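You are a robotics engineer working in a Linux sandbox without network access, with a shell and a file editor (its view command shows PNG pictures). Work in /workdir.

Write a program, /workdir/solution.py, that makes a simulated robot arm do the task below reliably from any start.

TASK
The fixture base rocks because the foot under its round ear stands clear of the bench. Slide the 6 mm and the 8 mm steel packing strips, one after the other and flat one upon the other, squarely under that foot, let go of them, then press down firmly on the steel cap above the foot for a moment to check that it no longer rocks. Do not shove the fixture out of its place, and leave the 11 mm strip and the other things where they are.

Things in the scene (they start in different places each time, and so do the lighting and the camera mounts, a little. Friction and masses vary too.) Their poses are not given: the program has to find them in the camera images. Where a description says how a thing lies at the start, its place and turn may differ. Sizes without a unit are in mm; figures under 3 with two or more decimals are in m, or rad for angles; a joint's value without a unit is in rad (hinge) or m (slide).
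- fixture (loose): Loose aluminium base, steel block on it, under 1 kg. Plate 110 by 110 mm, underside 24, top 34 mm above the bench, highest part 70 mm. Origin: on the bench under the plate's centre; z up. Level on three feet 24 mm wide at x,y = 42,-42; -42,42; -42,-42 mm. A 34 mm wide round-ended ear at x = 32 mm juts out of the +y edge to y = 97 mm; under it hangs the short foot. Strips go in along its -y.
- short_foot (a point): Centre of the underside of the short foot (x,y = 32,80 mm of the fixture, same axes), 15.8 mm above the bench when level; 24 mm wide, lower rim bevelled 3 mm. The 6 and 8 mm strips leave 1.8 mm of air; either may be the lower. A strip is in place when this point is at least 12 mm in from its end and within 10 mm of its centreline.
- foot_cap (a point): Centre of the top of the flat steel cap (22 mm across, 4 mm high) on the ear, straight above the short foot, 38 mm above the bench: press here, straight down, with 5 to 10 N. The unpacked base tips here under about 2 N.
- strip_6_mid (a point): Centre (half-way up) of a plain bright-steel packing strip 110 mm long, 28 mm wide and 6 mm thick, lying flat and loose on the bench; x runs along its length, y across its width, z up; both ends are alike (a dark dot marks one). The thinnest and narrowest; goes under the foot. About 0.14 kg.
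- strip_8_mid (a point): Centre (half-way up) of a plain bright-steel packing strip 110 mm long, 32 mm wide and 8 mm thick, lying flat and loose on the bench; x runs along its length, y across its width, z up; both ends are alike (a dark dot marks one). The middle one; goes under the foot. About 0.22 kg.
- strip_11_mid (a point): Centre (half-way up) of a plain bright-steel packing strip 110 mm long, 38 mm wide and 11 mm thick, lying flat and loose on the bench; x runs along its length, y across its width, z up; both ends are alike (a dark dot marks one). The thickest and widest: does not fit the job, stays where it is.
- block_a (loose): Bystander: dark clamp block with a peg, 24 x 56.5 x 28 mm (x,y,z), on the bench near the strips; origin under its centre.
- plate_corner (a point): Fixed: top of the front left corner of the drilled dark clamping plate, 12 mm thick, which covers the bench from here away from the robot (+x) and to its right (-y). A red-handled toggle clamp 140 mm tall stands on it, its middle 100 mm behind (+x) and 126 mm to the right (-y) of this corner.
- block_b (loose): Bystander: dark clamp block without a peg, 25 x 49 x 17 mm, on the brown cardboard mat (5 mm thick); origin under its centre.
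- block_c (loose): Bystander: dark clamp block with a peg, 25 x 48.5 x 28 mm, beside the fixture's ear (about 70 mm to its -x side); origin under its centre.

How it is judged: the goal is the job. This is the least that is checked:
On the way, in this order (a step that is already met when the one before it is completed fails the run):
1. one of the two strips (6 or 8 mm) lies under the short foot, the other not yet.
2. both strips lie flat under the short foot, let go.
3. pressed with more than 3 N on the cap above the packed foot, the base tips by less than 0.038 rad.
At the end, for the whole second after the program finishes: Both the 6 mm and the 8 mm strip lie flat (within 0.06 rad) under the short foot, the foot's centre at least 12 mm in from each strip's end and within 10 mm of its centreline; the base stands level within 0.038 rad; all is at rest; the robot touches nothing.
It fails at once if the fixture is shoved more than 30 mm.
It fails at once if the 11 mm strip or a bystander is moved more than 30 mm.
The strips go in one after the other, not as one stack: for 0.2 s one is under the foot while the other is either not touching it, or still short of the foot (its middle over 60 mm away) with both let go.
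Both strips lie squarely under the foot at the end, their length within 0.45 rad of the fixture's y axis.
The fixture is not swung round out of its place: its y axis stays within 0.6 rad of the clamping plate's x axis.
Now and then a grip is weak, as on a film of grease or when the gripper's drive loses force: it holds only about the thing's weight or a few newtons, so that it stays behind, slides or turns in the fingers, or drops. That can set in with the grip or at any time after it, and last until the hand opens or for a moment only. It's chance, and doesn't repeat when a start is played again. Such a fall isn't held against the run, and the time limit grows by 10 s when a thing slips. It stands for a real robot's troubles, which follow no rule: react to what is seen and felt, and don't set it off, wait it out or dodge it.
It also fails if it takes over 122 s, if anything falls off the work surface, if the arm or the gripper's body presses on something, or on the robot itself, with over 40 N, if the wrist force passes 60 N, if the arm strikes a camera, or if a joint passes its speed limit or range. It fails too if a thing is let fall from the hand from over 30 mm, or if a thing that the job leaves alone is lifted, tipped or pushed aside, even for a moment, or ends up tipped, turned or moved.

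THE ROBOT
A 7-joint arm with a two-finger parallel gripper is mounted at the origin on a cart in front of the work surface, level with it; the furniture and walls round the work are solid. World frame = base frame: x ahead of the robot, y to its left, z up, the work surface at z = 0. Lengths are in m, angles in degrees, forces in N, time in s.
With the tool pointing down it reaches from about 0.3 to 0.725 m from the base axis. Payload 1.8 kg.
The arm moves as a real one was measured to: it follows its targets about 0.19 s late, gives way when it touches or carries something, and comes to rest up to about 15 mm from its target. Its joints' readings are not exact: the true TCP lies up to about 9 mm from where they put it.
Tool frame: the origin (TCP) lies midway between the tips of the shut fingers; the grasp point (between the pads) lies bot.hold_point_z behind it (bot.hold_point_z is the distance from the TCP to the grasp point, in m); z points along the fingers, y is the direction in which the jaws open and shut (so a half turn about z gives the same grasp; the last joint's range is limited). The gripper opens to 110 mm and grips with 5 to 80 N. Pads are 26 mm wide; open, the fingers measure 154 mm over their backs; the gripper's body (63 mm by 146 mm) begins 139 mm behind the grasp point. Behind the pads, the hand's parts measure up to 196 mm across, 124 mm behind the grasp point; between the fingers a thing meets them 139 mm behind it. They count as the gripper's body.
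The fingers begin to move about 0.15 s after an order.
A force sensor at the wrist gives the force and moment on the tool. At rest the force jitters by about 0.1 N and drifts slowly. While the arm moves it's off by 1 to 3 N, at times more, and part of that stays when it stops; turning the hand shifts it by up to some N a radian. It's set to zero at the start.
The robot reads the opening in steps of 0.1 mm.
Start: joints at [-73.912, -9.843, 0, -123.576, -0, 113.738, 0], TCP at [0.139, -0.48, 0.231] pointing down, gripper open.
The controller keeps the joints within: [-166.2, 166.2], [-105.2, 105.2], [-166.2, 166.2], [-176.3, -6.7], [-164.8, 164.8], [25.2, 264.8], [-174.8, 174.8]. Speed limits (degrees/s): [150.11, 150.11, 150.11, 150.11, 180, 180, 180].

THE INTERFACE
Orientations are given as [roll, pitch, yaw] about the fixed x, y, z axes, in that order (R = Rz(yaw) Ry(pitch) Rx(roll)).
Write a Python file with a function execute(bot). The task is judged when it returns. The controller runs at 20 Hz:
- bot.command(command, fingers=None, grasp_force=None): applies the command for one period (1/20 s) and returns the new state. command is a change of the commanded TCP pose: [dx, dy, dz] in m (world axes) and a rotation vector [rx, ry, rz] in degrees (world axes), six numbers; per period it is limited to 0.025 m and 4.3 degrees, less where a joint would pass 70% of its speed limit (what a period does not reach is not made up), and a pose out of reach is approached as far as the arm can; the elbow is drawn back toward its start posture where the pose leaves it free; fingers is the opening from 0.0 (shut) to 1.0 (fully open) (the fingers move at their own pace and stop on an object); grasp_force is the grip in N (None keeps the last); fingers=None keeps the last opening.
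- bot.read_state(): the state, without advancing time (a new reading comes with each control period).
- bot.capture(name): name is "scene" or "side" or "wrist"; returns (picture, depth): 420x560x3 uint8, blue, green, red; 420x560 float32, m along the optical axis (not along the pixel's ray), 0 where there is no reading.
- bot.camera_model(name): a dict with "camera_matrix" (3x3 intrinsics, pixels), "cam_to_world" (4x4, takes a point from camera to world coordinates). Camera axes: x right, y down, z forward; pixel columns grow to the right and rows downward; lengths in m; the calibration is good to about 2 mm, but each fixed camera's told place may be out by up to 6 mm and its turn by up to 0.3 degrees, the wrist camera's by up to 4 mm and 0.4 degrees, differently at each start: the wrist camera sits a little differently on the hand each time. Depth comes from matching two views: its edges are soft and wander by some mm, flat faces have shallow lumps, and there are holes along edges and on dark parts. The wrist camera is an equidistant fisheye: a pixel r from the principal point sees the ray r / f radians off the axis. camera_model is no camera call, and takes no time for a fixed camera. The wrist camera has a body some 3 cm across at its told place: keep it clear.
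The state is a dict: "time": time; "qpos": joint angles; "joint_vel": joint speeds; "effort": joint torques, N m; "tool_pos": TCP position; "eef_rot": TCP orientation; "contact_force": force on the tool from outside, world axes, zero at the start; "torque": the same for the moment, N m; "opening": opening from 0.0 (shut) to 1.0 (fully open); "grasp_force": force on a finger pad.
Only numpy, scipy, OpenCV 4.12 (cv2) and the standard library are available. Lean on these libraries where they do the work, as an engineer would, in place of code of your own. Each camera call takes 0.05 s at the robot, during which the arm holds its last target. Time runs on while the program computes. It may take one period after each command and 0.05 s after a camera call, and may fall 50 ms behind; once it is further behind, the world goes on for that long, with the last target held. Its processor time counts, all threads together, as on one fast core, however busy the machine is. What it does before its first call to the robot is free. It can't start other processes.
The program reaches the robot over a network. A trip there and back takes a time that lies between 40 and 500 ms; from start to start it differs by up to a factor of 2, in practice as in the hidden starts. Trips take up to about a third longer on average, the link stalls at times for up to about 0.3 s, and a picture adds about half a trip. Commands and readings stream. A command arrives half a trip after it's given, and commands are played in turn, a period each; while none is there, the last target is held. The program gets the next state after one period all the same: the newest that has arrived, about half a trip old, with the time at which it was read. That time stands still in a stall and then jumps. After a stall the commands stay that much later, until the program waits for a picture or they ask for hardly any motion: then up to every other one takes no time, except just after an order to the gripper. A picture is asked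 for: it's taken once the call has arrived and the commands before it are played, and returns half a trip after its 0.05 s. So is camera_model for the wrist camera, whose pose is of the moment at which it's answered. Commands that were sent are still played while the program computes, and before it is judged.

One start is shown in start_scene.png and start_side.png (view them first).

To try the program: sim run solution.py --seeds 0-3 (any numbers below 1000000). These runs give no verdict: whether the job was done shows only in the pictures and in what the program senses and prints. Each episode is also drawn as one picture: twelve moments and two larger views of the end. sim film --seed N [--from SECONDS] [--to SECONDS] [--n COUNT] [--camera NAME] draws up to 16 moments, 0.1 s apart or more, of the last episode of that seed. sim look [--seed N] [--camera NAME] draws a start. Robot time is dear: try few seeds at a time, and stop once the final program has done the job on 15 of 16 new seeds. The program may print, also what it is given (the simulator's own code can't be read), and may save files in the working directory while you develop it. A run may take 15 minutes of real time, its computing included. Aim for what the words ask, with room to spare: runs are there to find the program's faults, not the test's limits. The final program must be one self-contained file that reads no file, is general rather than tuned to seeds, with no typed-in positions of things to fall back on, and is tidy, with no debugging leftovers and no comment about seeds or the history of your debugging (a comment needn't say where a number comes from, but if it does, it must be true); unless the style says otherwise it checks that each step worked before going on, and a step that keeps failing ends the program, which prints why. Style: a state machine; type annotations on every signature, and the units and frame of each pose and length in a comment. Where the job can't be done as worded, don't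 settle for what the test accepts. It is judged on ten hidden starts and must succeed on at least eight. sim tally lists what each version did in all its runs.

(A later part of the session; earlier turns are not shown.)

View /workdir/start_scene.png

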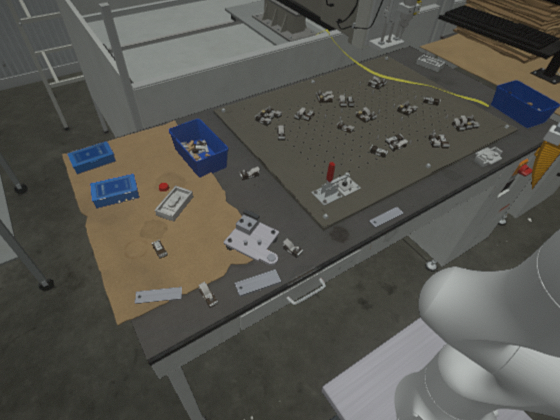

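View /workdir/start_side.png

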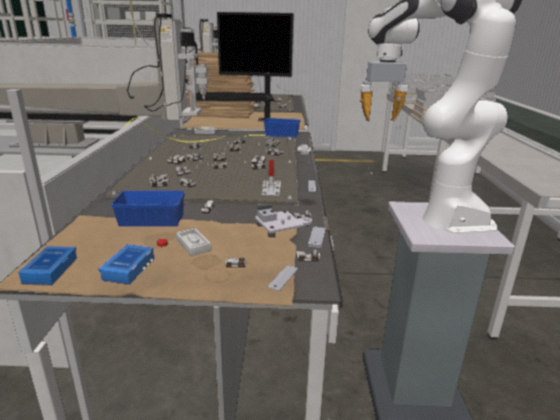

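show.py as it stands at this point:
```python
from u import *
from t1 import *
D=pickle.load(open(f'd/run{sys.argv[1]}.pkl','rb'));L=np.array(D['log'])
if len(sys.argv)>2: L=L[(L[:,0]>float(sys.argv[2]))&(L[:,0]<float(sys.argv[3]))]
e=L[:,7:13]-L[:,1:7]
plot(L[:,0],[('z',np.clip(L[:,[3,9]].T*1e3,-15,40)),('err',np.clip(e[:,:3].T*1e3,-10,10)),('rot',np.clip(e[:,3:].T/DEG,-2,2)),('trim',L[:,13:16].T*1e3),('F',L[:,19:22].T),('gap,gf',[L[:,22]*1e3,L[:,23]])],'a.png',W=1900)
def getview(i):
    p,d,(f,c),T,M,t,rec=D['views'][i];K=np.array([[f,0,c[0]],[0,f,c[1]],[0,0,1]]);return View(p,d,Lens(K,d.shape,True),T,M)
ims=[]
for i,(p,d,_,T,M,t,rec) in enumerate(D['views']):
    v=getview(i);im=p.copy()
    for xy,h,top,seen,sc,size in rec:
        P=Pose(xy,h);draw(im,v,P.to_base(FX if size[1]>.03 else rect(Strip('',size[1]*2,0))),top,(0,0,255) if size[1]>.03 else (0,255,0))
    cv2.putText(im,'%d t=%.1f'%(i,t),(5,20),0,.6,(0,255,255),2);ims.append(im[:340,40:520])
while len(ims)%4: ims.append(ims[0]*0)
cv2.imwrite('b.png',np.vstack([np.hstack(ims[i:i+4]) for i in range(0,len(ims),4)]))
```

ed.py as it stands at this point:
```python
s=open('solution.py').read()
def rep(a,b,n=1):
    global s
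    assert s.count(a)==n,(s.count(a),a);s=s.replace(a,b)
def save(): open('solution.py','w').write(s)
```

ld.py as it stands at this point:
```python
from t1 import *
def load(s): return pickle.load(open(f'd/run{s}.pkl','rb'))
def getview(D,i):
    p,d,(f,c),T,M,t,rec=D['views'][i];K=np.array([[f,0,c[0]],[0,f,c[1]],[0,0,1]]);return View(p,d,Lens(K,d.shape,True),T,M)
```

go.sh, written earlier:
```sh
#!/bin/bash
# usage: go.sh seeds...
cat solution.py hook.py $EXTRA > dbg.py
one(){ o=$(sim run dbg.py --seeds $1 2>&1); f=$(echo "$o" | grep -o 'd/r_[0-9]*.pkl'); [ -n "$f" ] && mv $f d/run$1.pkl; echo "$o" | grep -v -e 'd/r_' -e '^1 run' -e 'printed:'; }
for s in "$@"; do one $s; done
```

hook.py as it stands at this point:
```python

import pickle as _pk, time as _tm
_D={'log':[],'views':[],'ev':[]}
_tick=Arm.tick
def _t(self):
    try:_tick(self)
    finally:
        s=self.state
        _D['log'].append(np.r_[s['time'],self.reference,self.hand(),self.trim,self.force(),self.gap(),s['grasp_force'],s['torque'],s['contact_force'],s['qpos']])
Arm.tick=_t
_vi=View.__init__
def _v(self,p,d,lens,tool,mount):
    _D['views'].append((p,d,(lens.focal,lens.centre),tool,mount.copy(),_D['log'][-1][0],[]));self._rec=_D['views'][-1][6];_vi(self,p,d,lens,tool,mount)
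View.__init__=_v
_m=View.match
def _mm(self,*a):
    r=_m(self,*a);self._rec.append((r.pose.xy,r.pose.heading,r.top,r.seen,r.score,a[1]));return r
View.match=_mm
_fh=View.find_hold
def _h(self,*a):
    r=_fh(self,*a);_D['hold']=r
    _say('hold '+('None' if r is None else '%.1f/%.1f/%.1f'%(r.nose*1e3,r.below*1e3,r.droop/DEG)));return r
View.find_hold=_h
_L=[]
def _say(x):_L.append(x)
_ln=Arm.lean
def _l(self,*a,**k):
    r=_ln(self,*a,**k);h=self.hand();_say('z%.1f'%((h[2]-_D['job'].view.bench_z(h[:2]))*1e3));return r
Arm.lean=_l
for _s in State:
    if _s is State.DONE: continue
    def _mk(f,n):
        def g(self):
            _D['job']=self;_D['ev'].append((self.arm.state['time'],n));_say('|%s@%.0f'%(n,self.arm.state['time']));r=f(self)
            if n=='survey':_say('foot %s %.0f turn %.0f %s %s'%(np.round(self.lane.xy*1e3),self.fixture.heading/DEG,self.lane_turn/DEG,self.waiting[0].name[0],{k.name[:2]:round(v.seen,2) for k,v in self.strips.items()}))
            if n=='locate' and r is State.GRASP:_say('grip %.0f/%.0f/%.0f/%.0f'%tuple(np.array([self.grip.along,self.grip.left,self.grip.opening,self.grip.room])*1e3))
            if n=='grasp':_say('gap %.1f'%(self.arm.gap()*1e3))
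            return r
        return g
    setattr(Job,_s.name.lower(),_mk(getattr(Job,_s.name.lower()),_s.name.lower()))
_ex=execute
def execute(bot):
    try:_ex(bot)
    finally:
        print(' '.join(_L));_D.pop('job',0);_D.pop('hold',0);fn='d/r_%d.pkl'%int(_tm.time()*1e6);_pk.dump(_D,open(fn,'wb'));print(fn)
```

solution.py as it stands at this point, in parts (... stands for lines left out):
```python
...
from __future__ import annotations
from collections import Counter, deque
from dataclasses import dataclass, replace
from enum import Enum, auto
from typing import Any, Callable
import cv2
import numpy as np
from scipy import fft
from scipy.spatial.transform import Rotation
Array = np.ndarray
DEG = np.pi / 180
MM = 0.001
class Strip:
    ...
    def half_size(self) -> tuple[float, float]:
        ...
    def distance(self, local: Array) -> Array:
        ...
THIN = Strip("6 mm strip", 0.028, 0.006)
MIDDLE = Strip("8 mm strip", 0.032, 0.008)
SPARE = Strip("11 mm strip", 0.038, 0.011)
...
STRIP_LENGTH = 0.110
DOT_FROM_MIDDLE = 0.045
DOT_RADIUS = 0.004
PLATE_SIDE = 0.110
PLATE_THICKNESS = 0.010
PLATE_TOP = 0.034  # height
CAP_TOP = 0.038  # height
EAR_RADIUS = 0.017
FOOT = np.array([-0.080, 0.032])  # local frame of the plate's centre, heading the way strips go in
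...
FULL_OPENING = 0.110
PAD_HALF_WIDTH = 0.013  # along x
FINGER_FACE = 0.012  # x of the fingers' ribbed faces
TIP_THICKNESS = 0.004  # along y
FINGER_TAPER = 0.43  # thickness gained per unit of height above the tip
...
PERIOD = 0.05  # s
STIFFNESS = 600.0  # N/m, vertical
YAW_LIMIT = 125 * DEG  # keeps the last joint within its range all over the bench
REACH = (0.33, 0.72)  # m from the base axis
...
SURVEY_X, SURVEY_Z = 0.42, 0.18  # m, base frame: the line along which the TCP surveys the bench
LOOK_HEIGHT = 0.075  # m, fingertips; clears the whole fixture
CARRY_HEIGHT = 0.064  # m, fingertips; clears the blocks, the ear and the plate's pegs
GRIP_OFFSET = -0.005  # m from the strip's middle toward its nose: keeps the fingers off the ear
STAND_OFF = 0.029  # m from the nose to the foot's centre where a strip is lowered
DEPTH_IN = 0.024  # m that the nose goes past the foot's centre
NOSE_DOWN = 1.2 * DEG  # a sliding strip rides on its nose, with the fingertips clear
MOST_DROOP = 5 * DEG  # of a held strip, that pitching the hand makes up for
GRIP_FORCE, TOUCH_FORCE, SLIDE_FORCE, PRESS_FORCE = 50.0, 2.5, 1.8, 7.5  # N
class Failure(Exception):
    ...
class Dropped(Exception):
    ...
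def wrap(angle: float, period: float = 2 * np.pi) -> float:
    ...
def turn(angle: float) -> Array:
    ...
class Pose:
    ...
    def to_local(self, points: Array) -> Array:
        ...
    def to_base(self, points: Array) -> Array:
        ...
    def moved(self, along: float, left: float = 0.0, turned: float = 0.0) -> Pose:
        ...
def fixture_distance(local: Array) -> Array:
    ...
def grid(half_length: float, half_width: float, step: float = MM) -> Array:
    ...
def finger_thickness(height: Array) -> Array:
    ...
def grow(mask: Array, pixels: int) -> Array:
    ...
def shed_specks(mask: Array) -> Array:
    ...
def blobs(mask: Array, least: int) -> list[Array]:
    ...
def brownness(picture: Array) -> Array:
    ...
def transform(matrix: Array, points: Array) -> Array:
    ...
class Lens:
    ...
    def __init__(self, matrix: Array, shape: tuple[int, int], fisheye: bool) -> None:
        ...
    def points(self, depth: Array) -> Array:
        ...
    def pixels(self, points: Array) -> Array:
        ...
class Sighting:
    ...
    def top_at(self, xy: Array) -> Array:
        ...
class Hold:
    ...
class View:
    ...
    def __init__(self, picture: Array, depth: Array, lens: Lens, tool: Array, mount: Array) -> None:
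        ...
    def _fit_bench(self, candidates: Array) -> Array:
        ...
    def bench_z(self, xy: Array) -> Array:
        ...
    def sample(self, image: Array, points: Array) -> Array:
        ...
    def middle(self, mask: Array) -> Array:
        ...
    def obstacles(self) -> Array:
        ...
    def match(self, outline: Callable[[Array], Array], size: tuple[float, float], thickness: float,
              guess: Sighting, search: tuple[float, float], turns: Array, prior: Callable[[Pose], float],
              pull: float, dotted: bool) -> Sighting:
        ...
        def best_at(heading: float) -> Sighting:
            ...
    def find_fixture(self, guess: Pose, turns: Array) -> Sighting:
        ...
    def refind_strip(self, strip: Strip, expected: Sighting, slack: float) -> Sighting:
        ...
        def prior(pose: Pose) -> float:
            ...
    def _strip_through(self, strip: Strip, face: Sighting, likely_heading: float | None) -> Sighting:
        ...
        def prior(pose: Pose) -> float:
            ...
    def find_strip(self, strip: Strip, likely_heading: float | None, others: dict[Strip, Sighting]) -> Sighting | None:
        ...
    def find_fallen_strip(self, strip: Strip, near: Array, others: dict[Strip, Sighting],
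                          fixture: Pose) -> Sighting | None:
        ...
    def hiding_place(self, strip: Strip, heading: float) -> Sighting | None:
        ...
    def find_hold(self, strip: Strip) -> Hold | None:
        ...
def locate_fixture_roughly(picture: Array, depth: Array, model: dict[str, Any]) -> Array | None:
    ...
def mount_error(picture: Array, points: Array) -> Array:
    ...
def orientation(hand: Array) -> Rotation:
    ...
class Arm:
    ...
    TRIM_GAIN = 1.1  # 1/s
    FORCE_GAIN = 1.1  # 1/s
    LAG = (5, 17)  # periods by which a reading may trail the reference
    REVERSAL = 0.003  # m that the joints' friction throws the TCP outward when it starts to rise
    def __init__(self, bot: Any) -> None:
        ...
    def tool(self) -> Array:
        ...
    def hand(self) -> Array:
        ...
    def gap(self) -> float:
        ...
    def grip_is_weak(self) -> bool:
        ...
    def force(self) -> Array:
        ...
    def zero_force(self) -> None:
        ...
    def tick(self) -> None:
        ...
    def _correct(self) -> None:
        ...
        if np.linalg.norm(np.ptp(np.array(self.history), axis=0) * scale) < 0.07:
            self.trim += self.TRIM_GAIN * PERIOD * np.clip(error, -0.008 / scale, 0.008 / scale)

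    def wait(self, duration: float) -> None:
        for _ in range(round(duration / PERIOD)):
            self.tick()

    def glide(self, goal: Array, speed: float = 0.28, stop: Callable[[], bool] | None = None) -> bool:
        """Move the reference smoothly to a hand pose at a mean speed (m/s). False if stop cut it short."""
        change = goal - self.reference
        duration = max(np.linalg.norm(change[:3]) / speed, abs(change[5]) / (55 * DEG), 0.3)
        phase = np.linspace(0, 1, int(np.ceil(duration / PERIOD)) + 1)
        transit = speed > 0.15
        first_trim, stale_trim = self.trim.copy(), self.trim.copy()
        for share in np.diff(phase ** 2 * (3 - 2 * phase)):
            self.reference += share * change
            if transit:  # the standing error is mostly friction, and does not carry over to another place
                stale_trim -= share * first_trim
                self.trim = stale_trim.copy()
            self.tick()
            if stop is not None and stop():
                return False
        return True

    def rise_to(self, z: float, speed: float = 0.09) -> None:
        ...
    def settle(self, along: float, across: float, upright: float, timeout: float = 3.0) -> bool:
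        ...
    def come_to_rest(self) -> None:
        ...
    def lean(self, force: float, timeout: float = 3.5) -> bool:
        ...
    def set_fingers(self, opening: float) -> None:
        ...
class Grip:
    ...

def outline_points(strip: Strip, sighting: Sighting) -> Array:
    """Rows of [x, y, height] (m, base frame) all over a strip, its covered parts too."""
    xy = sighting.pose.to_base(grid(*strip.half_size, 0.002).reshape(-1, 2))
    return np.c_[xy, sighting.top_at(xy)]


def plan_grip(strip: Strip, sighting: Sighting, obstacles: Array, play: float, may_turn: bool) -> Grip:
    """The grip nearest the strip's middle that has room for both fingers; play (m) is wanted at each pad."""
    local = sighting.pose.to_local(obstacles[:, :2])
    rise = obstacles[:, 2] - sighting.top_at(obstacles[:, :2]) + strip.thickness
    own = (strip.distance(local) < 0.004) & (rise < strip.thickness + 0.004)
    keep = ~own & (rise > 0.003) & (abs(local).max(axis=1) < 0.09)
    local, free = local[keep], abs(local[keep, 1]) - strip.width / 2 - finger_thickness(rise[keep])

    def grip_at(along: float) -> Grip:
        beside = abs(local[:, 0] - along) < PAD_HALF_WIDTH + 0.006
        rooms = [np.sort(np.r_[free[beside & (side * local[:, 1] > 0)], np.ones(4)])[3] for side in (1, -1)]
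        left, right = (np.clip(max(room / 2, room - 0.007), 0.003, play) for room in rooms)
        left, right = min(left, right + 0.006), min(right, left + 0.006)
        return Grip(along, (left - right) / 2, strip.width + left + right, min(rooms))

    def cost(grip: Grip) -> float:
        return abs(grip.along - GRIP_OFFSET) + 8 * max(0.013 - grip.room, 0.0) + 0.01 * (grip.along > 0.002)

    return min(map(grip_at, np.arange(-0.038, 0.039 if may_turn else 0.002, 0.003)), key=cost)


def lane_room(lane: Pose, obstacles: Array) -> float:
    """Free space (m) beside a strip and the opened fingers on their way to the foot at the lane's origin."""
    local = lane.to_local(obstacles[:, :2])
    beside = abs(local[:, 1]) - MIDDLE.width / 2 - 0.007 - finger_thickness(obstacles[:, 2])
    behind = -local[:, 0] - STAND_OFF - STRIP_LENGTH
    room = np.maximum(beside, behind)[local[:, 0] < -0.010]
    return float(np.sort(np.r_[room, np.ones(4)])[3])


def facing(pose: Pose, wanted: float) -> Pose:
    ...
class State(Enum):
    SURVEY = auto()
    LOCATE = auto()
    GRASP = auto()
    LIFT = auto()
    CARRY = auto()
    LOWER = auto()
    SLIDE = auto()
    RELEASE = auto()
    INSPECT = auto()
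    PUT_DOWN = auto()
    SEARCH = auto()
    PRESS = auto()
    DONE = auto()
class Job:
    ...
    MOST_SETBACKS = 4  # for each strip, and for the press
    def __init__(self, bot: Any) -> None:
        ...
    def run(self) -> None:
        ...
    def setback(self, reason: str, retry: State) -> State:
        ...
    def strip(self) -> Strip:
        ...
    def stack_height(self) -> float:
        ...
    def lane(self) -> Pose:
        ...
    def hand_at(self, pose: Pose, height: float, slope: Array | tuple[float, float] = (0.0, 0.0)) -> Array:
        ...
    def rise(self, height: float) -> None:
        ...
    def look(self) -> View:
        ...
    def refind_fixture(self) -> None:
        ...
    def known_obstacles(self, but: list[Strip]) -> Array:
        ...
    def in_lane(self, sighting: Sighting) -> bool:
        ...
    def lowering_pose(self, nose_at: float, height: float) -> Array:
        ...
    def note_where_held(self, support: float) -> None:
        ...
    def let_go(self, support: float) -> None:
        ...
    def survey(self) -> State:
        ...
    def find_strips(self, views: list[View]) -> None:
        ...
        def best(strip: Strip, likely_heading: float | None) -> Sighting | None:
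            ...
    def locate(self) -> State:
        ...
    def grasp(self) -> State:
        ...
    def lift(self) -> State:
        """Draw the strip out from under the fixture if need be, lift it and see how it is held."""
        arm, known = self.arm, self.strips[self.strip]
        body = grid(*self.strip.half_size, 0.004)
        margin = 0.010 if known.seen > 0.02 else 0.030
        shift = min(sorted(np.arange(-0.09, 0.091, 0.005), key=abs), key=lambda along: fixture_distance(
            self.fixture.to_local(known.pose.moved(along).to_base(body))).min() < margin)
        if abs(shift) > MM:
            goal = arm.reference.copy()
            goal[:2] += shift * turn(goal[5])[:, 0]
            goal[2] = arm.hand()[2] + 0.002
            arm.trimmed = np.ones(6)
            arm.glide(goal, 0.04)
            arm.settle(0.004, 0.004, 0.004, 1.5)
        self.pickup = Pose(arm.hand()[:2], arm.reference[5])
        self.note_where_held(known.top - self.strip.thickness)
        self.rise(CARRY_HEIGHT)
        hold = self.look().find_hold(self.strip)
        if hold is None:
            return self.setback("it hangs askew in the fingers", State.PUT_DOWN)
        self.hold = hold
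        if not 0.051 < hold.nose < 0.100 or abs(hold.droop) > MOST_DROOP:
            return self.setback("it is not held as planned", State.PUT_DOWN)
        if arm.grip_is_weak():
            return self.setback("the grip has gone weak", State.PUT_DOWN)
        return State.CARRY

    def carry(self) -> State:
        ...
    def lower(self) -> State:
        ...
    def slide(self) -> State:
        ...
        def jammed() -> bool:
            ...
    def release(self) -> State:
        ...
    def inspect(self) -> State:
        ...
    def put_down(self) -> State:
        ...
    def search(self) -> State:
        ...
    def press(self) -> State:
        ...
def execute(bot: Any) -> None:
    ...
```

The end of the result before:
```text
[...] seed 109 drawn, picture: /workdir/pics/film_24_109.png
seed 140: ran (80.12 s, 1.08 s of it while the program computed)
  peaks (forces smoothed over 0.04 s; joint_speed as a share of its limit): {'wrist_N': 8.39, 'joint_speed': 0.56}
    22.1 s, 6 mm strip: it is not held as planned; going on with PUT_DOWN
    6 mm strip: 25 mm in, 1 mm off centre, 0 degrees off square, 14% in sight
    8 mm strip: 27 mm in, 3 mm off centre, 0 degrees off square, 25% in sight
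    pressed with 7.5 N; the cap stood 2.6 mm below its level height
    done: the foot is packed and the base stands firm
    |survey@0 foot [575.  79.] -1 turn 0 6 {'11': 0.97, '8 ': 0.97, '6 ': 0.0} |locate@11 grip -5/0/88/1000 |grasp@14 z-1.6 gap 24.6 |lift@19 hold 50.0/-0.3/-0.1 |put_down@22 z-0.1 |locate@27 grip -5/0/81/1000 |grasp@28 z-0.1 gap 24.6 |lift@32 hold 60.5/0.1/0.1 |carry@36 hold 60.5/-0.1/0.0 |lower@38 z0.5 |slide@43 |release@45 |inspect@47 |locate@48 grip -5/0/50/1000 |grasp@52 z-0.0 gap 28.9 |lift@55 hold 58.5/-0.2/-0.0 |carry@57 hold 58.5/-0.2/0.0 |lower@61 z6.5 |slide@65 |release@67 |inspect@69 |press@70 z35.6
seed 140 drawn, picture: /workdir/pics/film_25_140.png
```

```bash
cd /workdir; python3 show.py 140; cp b.png b1.png; python3 show.py 109 45 88
```

View /workdir/b.png

View /workdir/a.png

View /workdir/b1.png

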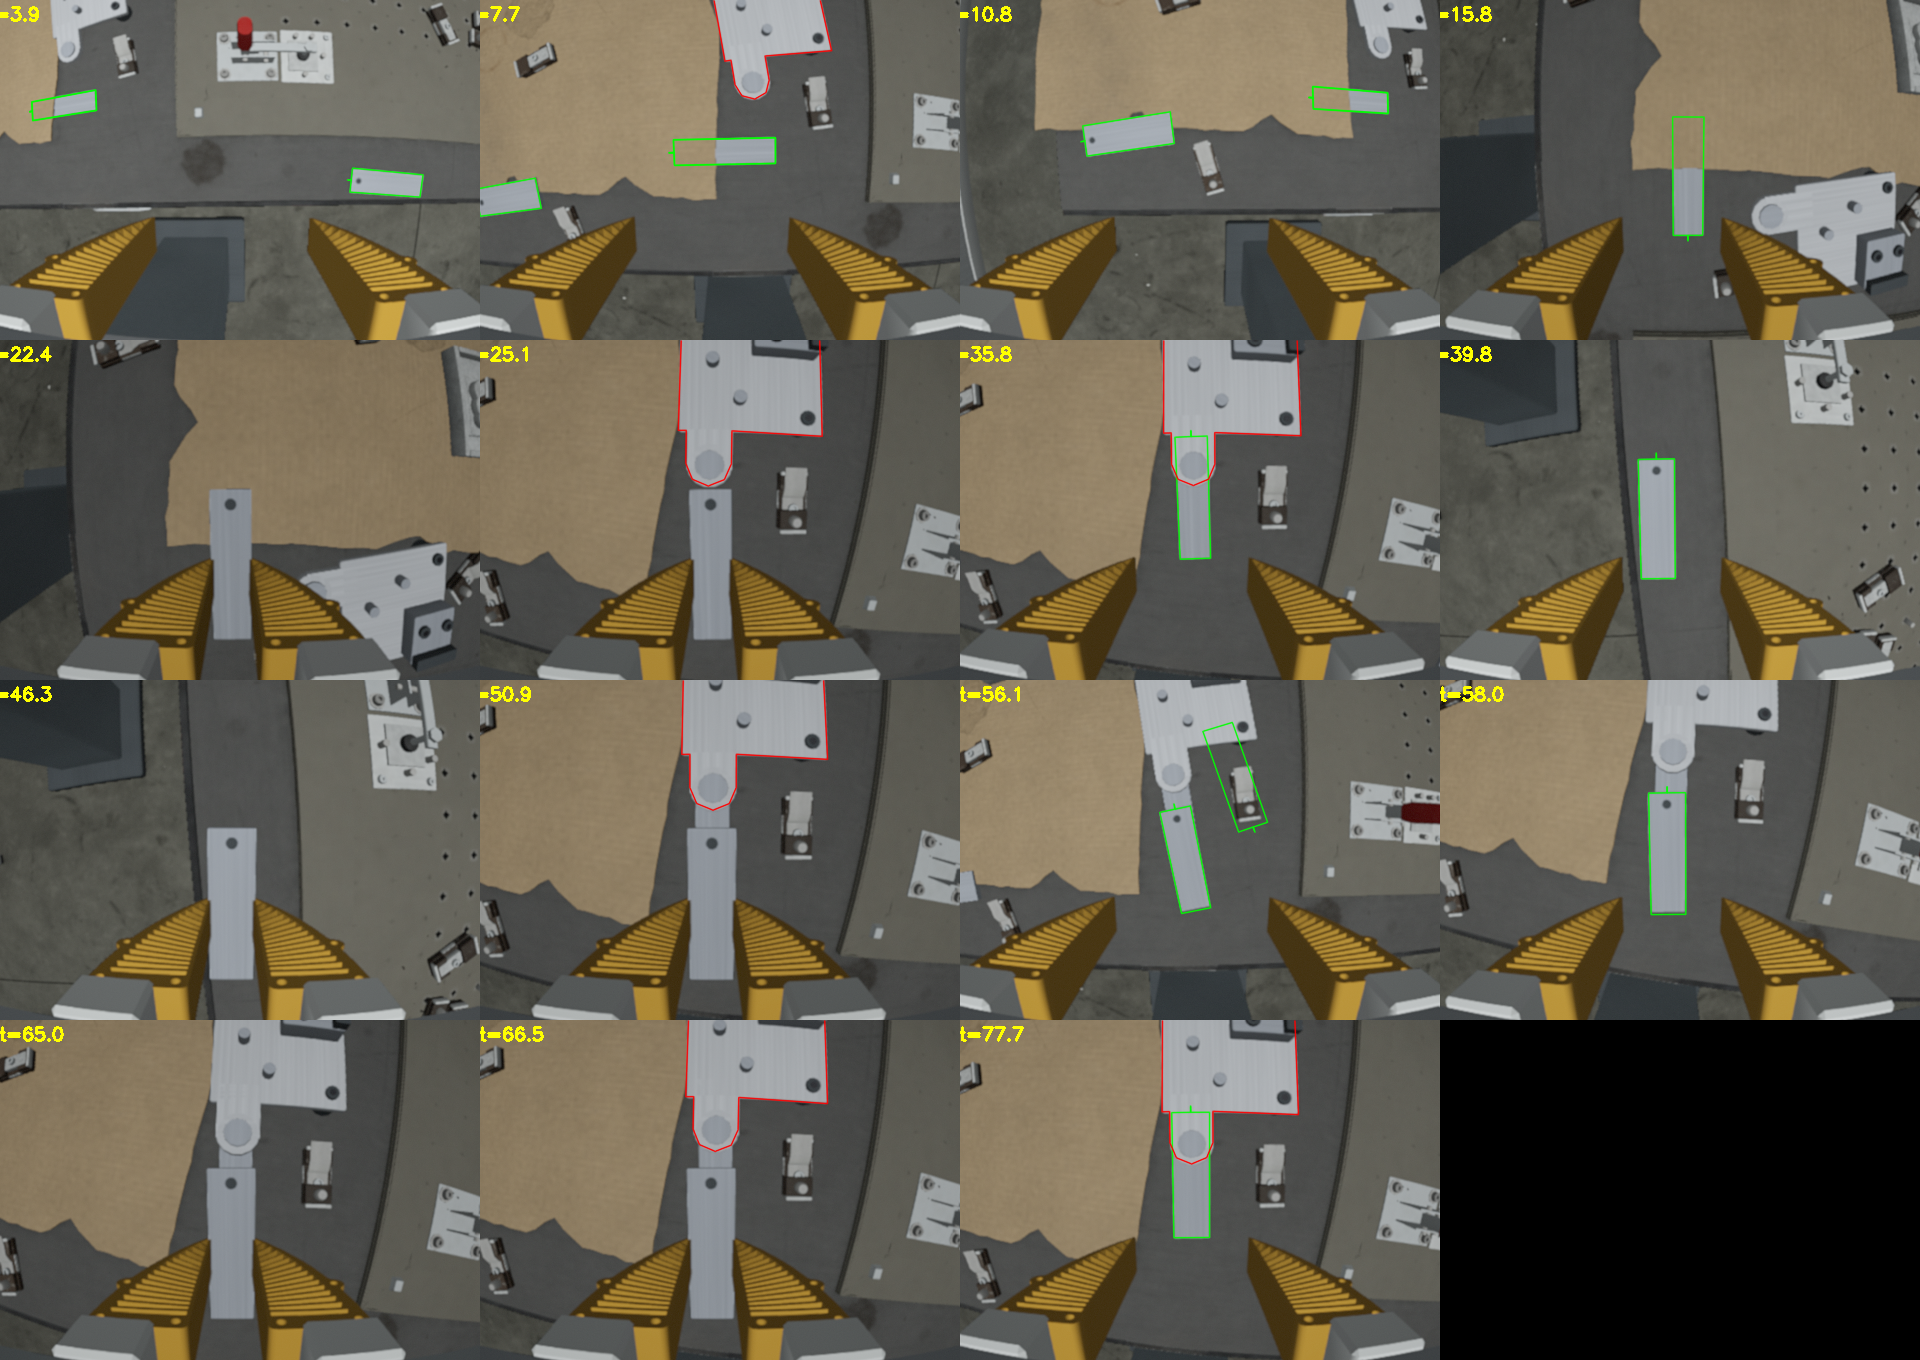

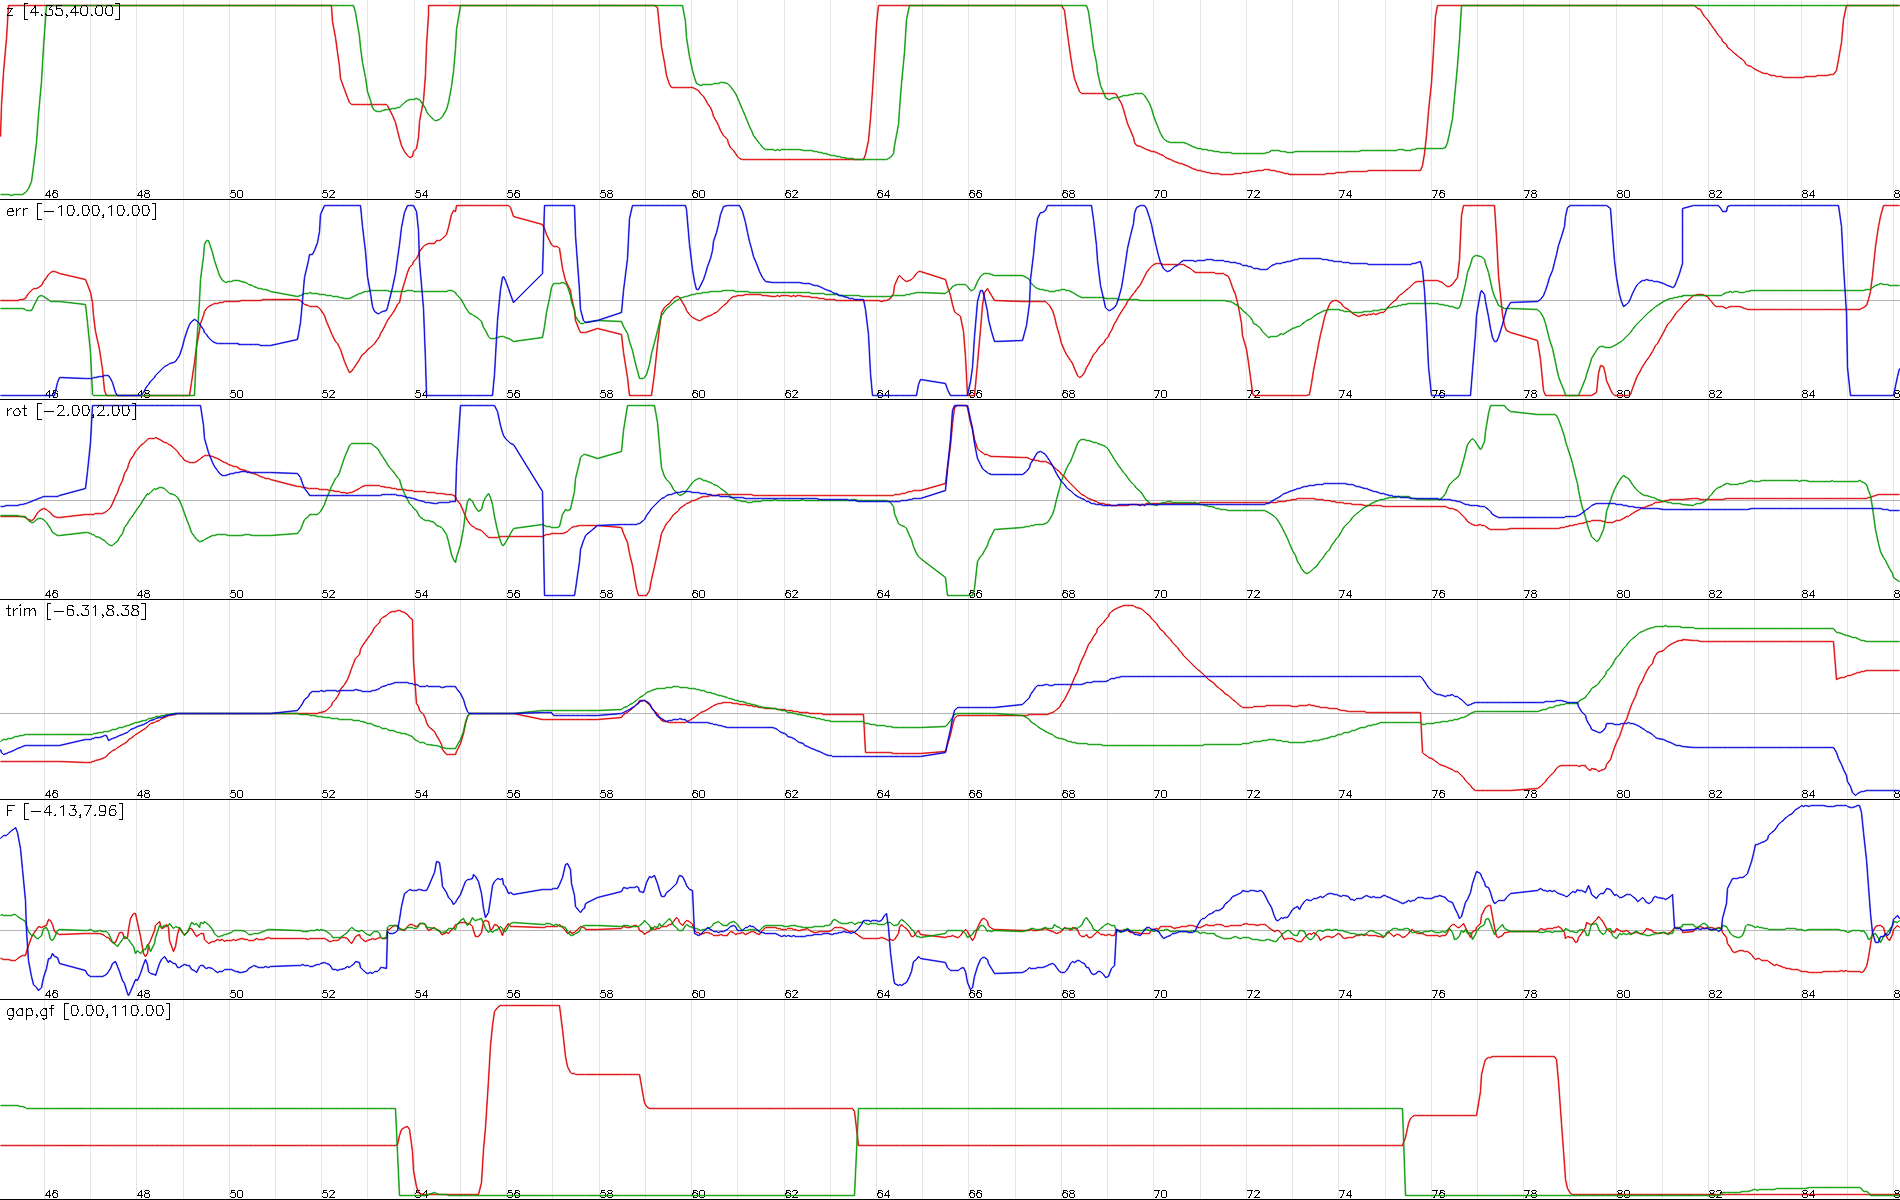

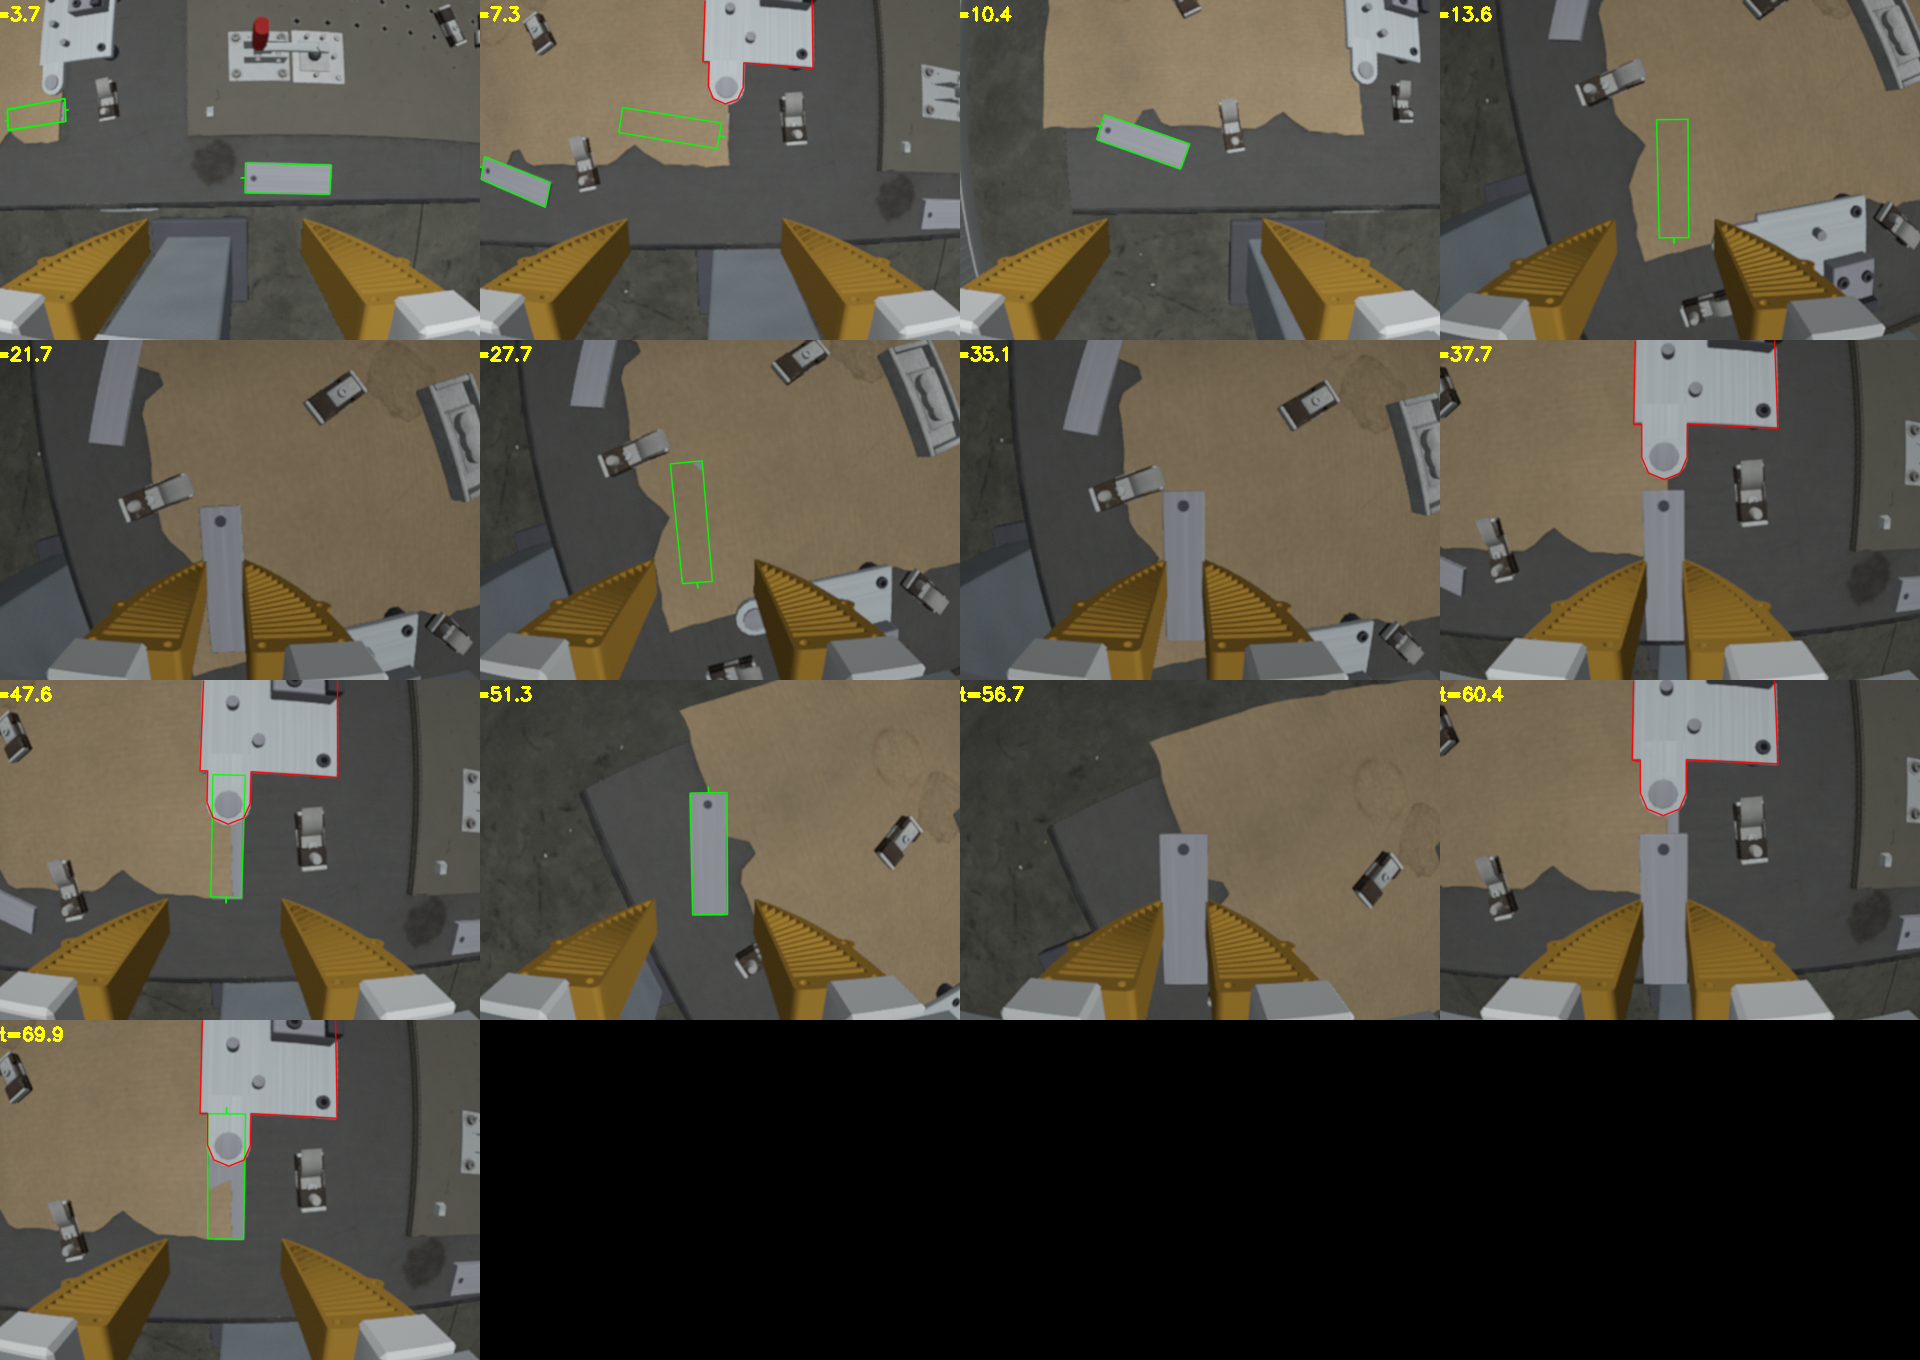

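```bash
cd /workdir; python3 - <<'E'
from ed import *
import ed
def between(a,b,new):
    i=ed.s.index(a);j=ed.s.index(b,i);ed.s=ed.s[:i]+new+ed.s[j:]
between("        body = grid(*self.strip.half_size, 0.004)","        if abs(shift) > MM:","""        shift = plan_draw_out(self.strip, known, self.fixture, self.known_obstacles(but=[self.strip]))
""")
rep("""def lane_room(""",'''def plan_draw_out(strip: Strip, sighting: Sighting, fixture: Pose, obstacles: Array) -> float:
    """How far (m) to draw a strip along its length so that it can be lifted past the fixture."""
    local, rise = around_strip(strip, sighting, obstacles[fixture_distance(fixture.to_local(obstacles[:, :2])) > 0.012])
    along = local[abs(local[:, 1]) < strip.width / 2 + finger_thickness(rise), 0]
    back, forth = (max(nearest(abs(along[way * along > 0])) - STRIP_LENGTH / 2 - 0.008, 0.0) for way in (-1, 1))
    shifts = np.clip(sorted(np.arange(-18, 19) * 0.005, key=abs), -back, forth)
    body = grid(*strip.half_size, 0.004)
    enough = 0.010 if sighting.seen > 0.02 else 0.020
    return float(max(shifts, key=lambda shift: min(enough, fixture_distance(
        fixture.to_local(sighting.pose.moved(shift).to_base(body))).min())))


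def lane_room(''')
rep('''def plan_grip(''','''def nearest(distances: Array) -> float:
    """The least of some distances (m), a few stray points aside; 1 m if there are no more than those."""
    return float(np.sort(np.r_[distances, np.ones(4)])[3])


def around_strip(strip: Strip, sighting: Sighting, obstacles: Array) -> tuple[Array, Array]:
    """The obstacles that stand above a strip's underside: places in its local frame and rise above it (m)."""
    local = sighting.pose.to_local(obstacles[:, :2])
    rise = obstacles[:, 2] - sighting.top_at(obstacles[:, :2]) + strip.thickness
    own = (strip.distance(local) < 0.004) & (rise < strip.thickness + 0.004)
    keep = ~own & (rise > 0.003)
    return local[keep], rise[keep]


def plan_grip(''')
between("""    local = sighting.pose.to_local(obstacles[:, :2])
    rise = obstacles[:, 2] - sighting.top_at(obstacles[:, :2]) + strip.thickness
    own = (strip.distance(local) < 0.004) & (rise < strip.thickness + 0.004)
    keep = ~own & (rise > 0.003) & (""","    def grip_at(","""    local, rise = around_strip(strip, sighting, obstacles)
    free = abs(local[:, 1]) - strip.width / 2 - finger_thickness(rise)

""")
rep("np.sort(np.r_[free[beside & (side * local[:, 1] > 0)], np.ones(4)])[3]","nearest(free[beside & (side * local[:, 1] > 0)])")
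rep("""    room = np.maximum(beside, behind)[local[:, 0] < -0.010]
    return float(np.sort(np.r_[room, np.ones(4)])[3])
""","""    return nearest(np.maximum(beside, behind)[local[:, 0] < -0.010])
""")
rep("speed: float = 0.28","speed: float = 0.26")
save()
E
python3 - <<'E'
s=open('/workdir/hook.py').read()
s=s.replace("    try:_ex(bot)\n","    try:\n        _D['pre']=[bot.capture(n)[0] for n in ('scene','side')]\n        _ex(bot)\n        a=_D['job'].arm;a.rise_to(.2,.2);a.glide(np.array([.36,-.2,.3,0,0,0.]));a.wait(.4)\n        _D['post']=[bot.capture(n)[0] for n in ('scene','side')]\n")
s=s.replace("_ln=Arm.lean","_pd=plan_draw_out\ndef plan_draw_out(*a):\n    r=_pd(*a)\n    if abs(r)>1e-3:_say('draw %.0f'%(r*1e3))\n    return r\n_ln=Arm.lean")
open('/workdir/hook.py','w').write(s)
E
cat > df.py <<'E'
from ld import *
rows=[]
for s in sys.argv[1:]:
    D=load(s);a,b=D['pre'][0][165:340,100:420],D['post'][0][165:340,100:420]
    d=np.clip(cv2.GaussianBlur(b.astype(np.float32)-a,(0,0),.7)*4+128,0,255).astype(np.uint8)
    r=cv2.resize(np.hstack([a,b,d]),None,fx=2,fy=2,interpolation=cv2.INTER_CUBIC);cv2.putText(r,s,(5,25),0,.8,(0,255,255),2);rows.append(r)
cv2.imwrite('a.png',np.vstack(rows))
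E
(cat inj.py; echo "_inject({('slide',0):18,('slide',1):18})") > x.py; EXTRA=x.py ./go.sh 104; ./go.sh 103 153 35
```

```bash
cd /workdir; python3 df.py 104 103 153 35
```

View /workdir/a.png

```text
seed 104: ran (72.09 s, 1.01 s of it while the program computed)
  peaks (forces smoothed over 0.04 s; joint_speed as a share of its limit): {'wrist_N': 8.14, 'joint_speed': 0.65}
    8 mm strip: 20 mm in, 1 mm off centre, 14 degrees off square, 15% in sight
    6 mm strip: 31 mm in, 0 mm off centre, 14 degrees off square, 48% in sight
    pressed with 7.5 N; the cap stood 2.3 mm below its level height
    done: the foot is packed and the base stands firm
    |survey@1 foot [613. 104.] -4 turn 15 8 {'11': 0.98, '8 ': 0.95, '6 ': 0.95} |locate@12 grip -5/0/50/38 |grasp@15 z-2.0 gap 28.9 |lift@19 hold 61.5/-0.2/-0.1 |carry@21 hold 61.0/-0.2/-0.1 |lower@24 z0.4 |slide@29 <<slip>> |release@32 |inspect@34 |locate@35 grip -5/0/46/31 |grasp@39 z-0.2 gap 24.6 |lift@42 hold 62.0/0.0/-0.1 |carry@44 hold 61.5/0.1/-0.1 |lower@48 z8.6 |slide@52 <<slip>> |release@56 |inspect@58 |press@60 z35.9
seed 104 drawn, picture: /workdir/pics/film_26_104.png
seed 103: ran (89.36 s, 1.43 s of it while the program computed)
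  peaks (forces smoothed over 0.04 s; joint_speed as a share of its limit): {'wrist_N': 8.3, 'joint_speed': 0.59}
    8 mm strip: 22 mm in, 1 mm off centre, 1 degrees off square, 56% in sight
    51.7 s, 6 mm strip: it slipped out of the fingers; going on with LOCATE
    6 mm strip: 25 mm in, 0 mm off centre, 1 degrees off square, 53% in sight
    pressed with 7.5 N; the cap stood 2.8 mm below its level height
    done: the foot is packed and the base stands firm
    |survey@1 foot [531.  31.] 2 turn 0 8 {'11': 0.96, '8 ': 0.96, '6 ': 0.25} |locate@12 grip -5/-1/47/13 |grasp@17 z-1.7 gap 28.9 |lift@21 hold 58.5/0.6/0.2 |carry@23 hold 58.5/0.6/0.2 |lower@27 z0.5 |slide@31 |release@34 |inspect@35 |locate@37 grip -14/-2/52/17 |grasp@43 z-0.2 gap 24.6 |lift@48 draw -60 |locate@52 grip -5/0/59/1000 |grasp@57 z-0.0 gap 19.7 |lift@62 hold 62.5/1.1/0.4 |carry@64 hold 62.0/1.1/0.4 |lower@67 z8.4 |slide@71 |release@74 |inspect@75 |press@77 z35.5
seed 103 drawn, picture: /workdir/pics/film_27_103.png
seed 153: ran (73.31 s, 1.08 s of it while the program computed)
  peaks (forces smoothed over 0.04 s; joint_speed as a share of its limit): {'wrist_N': 7.96, 'joint_speed': 0.63}
    8 mm strip: 25 mm in, 1 mm off centre, 1 degrees off square, 54% in sight
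    43.0 s, 6 mm strip: it slipped out of the fingers; going on with LOCATE
    6 mm strip: 25 mm in, 0 mm off centre, 0 degrees off square, 52% in sight
    pressed with 7.4 N; the cap stood 2.1 mm below its level height
    done: the foot is packed and the base stands firm
    |survey@1 foot [592.  13.] 3 turn 0 8 {'11': 0.87, '8 ': 0.96, '6 ': 0.98} |locate@11 grip -5/0/50/34 |grasp@16 z-2.2 gap 28.9 |lift@20 hold 58.0/0.4/0.1 |carry@22 hold 58.0/0.3/0.1 |lower@26 z0.7 |slide@29 |release@33 |inspect@34 |locate@36 grip -5/0/46/41 |grasp@39 z-0.1 gap 24.6 |lift@42 |locate@43 grip -5/0/46/56 |grasp@44 z-0.5 gap 19.7 |lift@48 hold 60.0/1.3/0.5 |carry@49 hold 59.0/1.3/0.6 |lower@52 z8.7 |slide@56 |release@58 |inspect@60 |press@61 z36.2
seed 153 drawn, picture: /workdir/pics/film_28_153.png
seed 35: ran (70.63 s, 1.65 s of it while the program computed)
  peaks (forces smoothed over 0.04 s; joint_speed as a share of its limit): {'wrist_N': 8.52, 'joint_speed': 0.44}
    8 mm strip: 25 mm in, 1 mm off centre, 1 degrees off square, 54% in sight
    6 mm strip: 28 mm in, 0 mm off centre, 1 degrees off square, 51% in sight
    pressed with 7.6 N; the cap stood 3.5 mm below its level height
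    done: the foot is packed and the base stands firm
    |survey@1 foot [470.  96.] 17 turn 0 8 {'11': 0.96, '8 ': 0.96, '6 ': 0.05} |locate@12 grip -14/0/50/94 |grasp@17 z0.9 gap 28.9 |lift@21 hold 69.0/1.1/0.3 |carry@23 hold 69.0/1.0/0.3 |lower@26 z1.3 |slide@31 |release@33 |inspect@34 |locate@36 grip -5/0/71/232 |grasp@39 z0.5 gap 24.6 |lift@43 draw 25 hold 59.0/-0.0/-0.1 |carry@45 hold 58.0/0.3/0.2 |lower@48 z7.9 |slide@53 |release@55 |inspect@56 |press@58 z34.9
seed 35 drawn, picture: /workdir/pics/film_29_35.png
```

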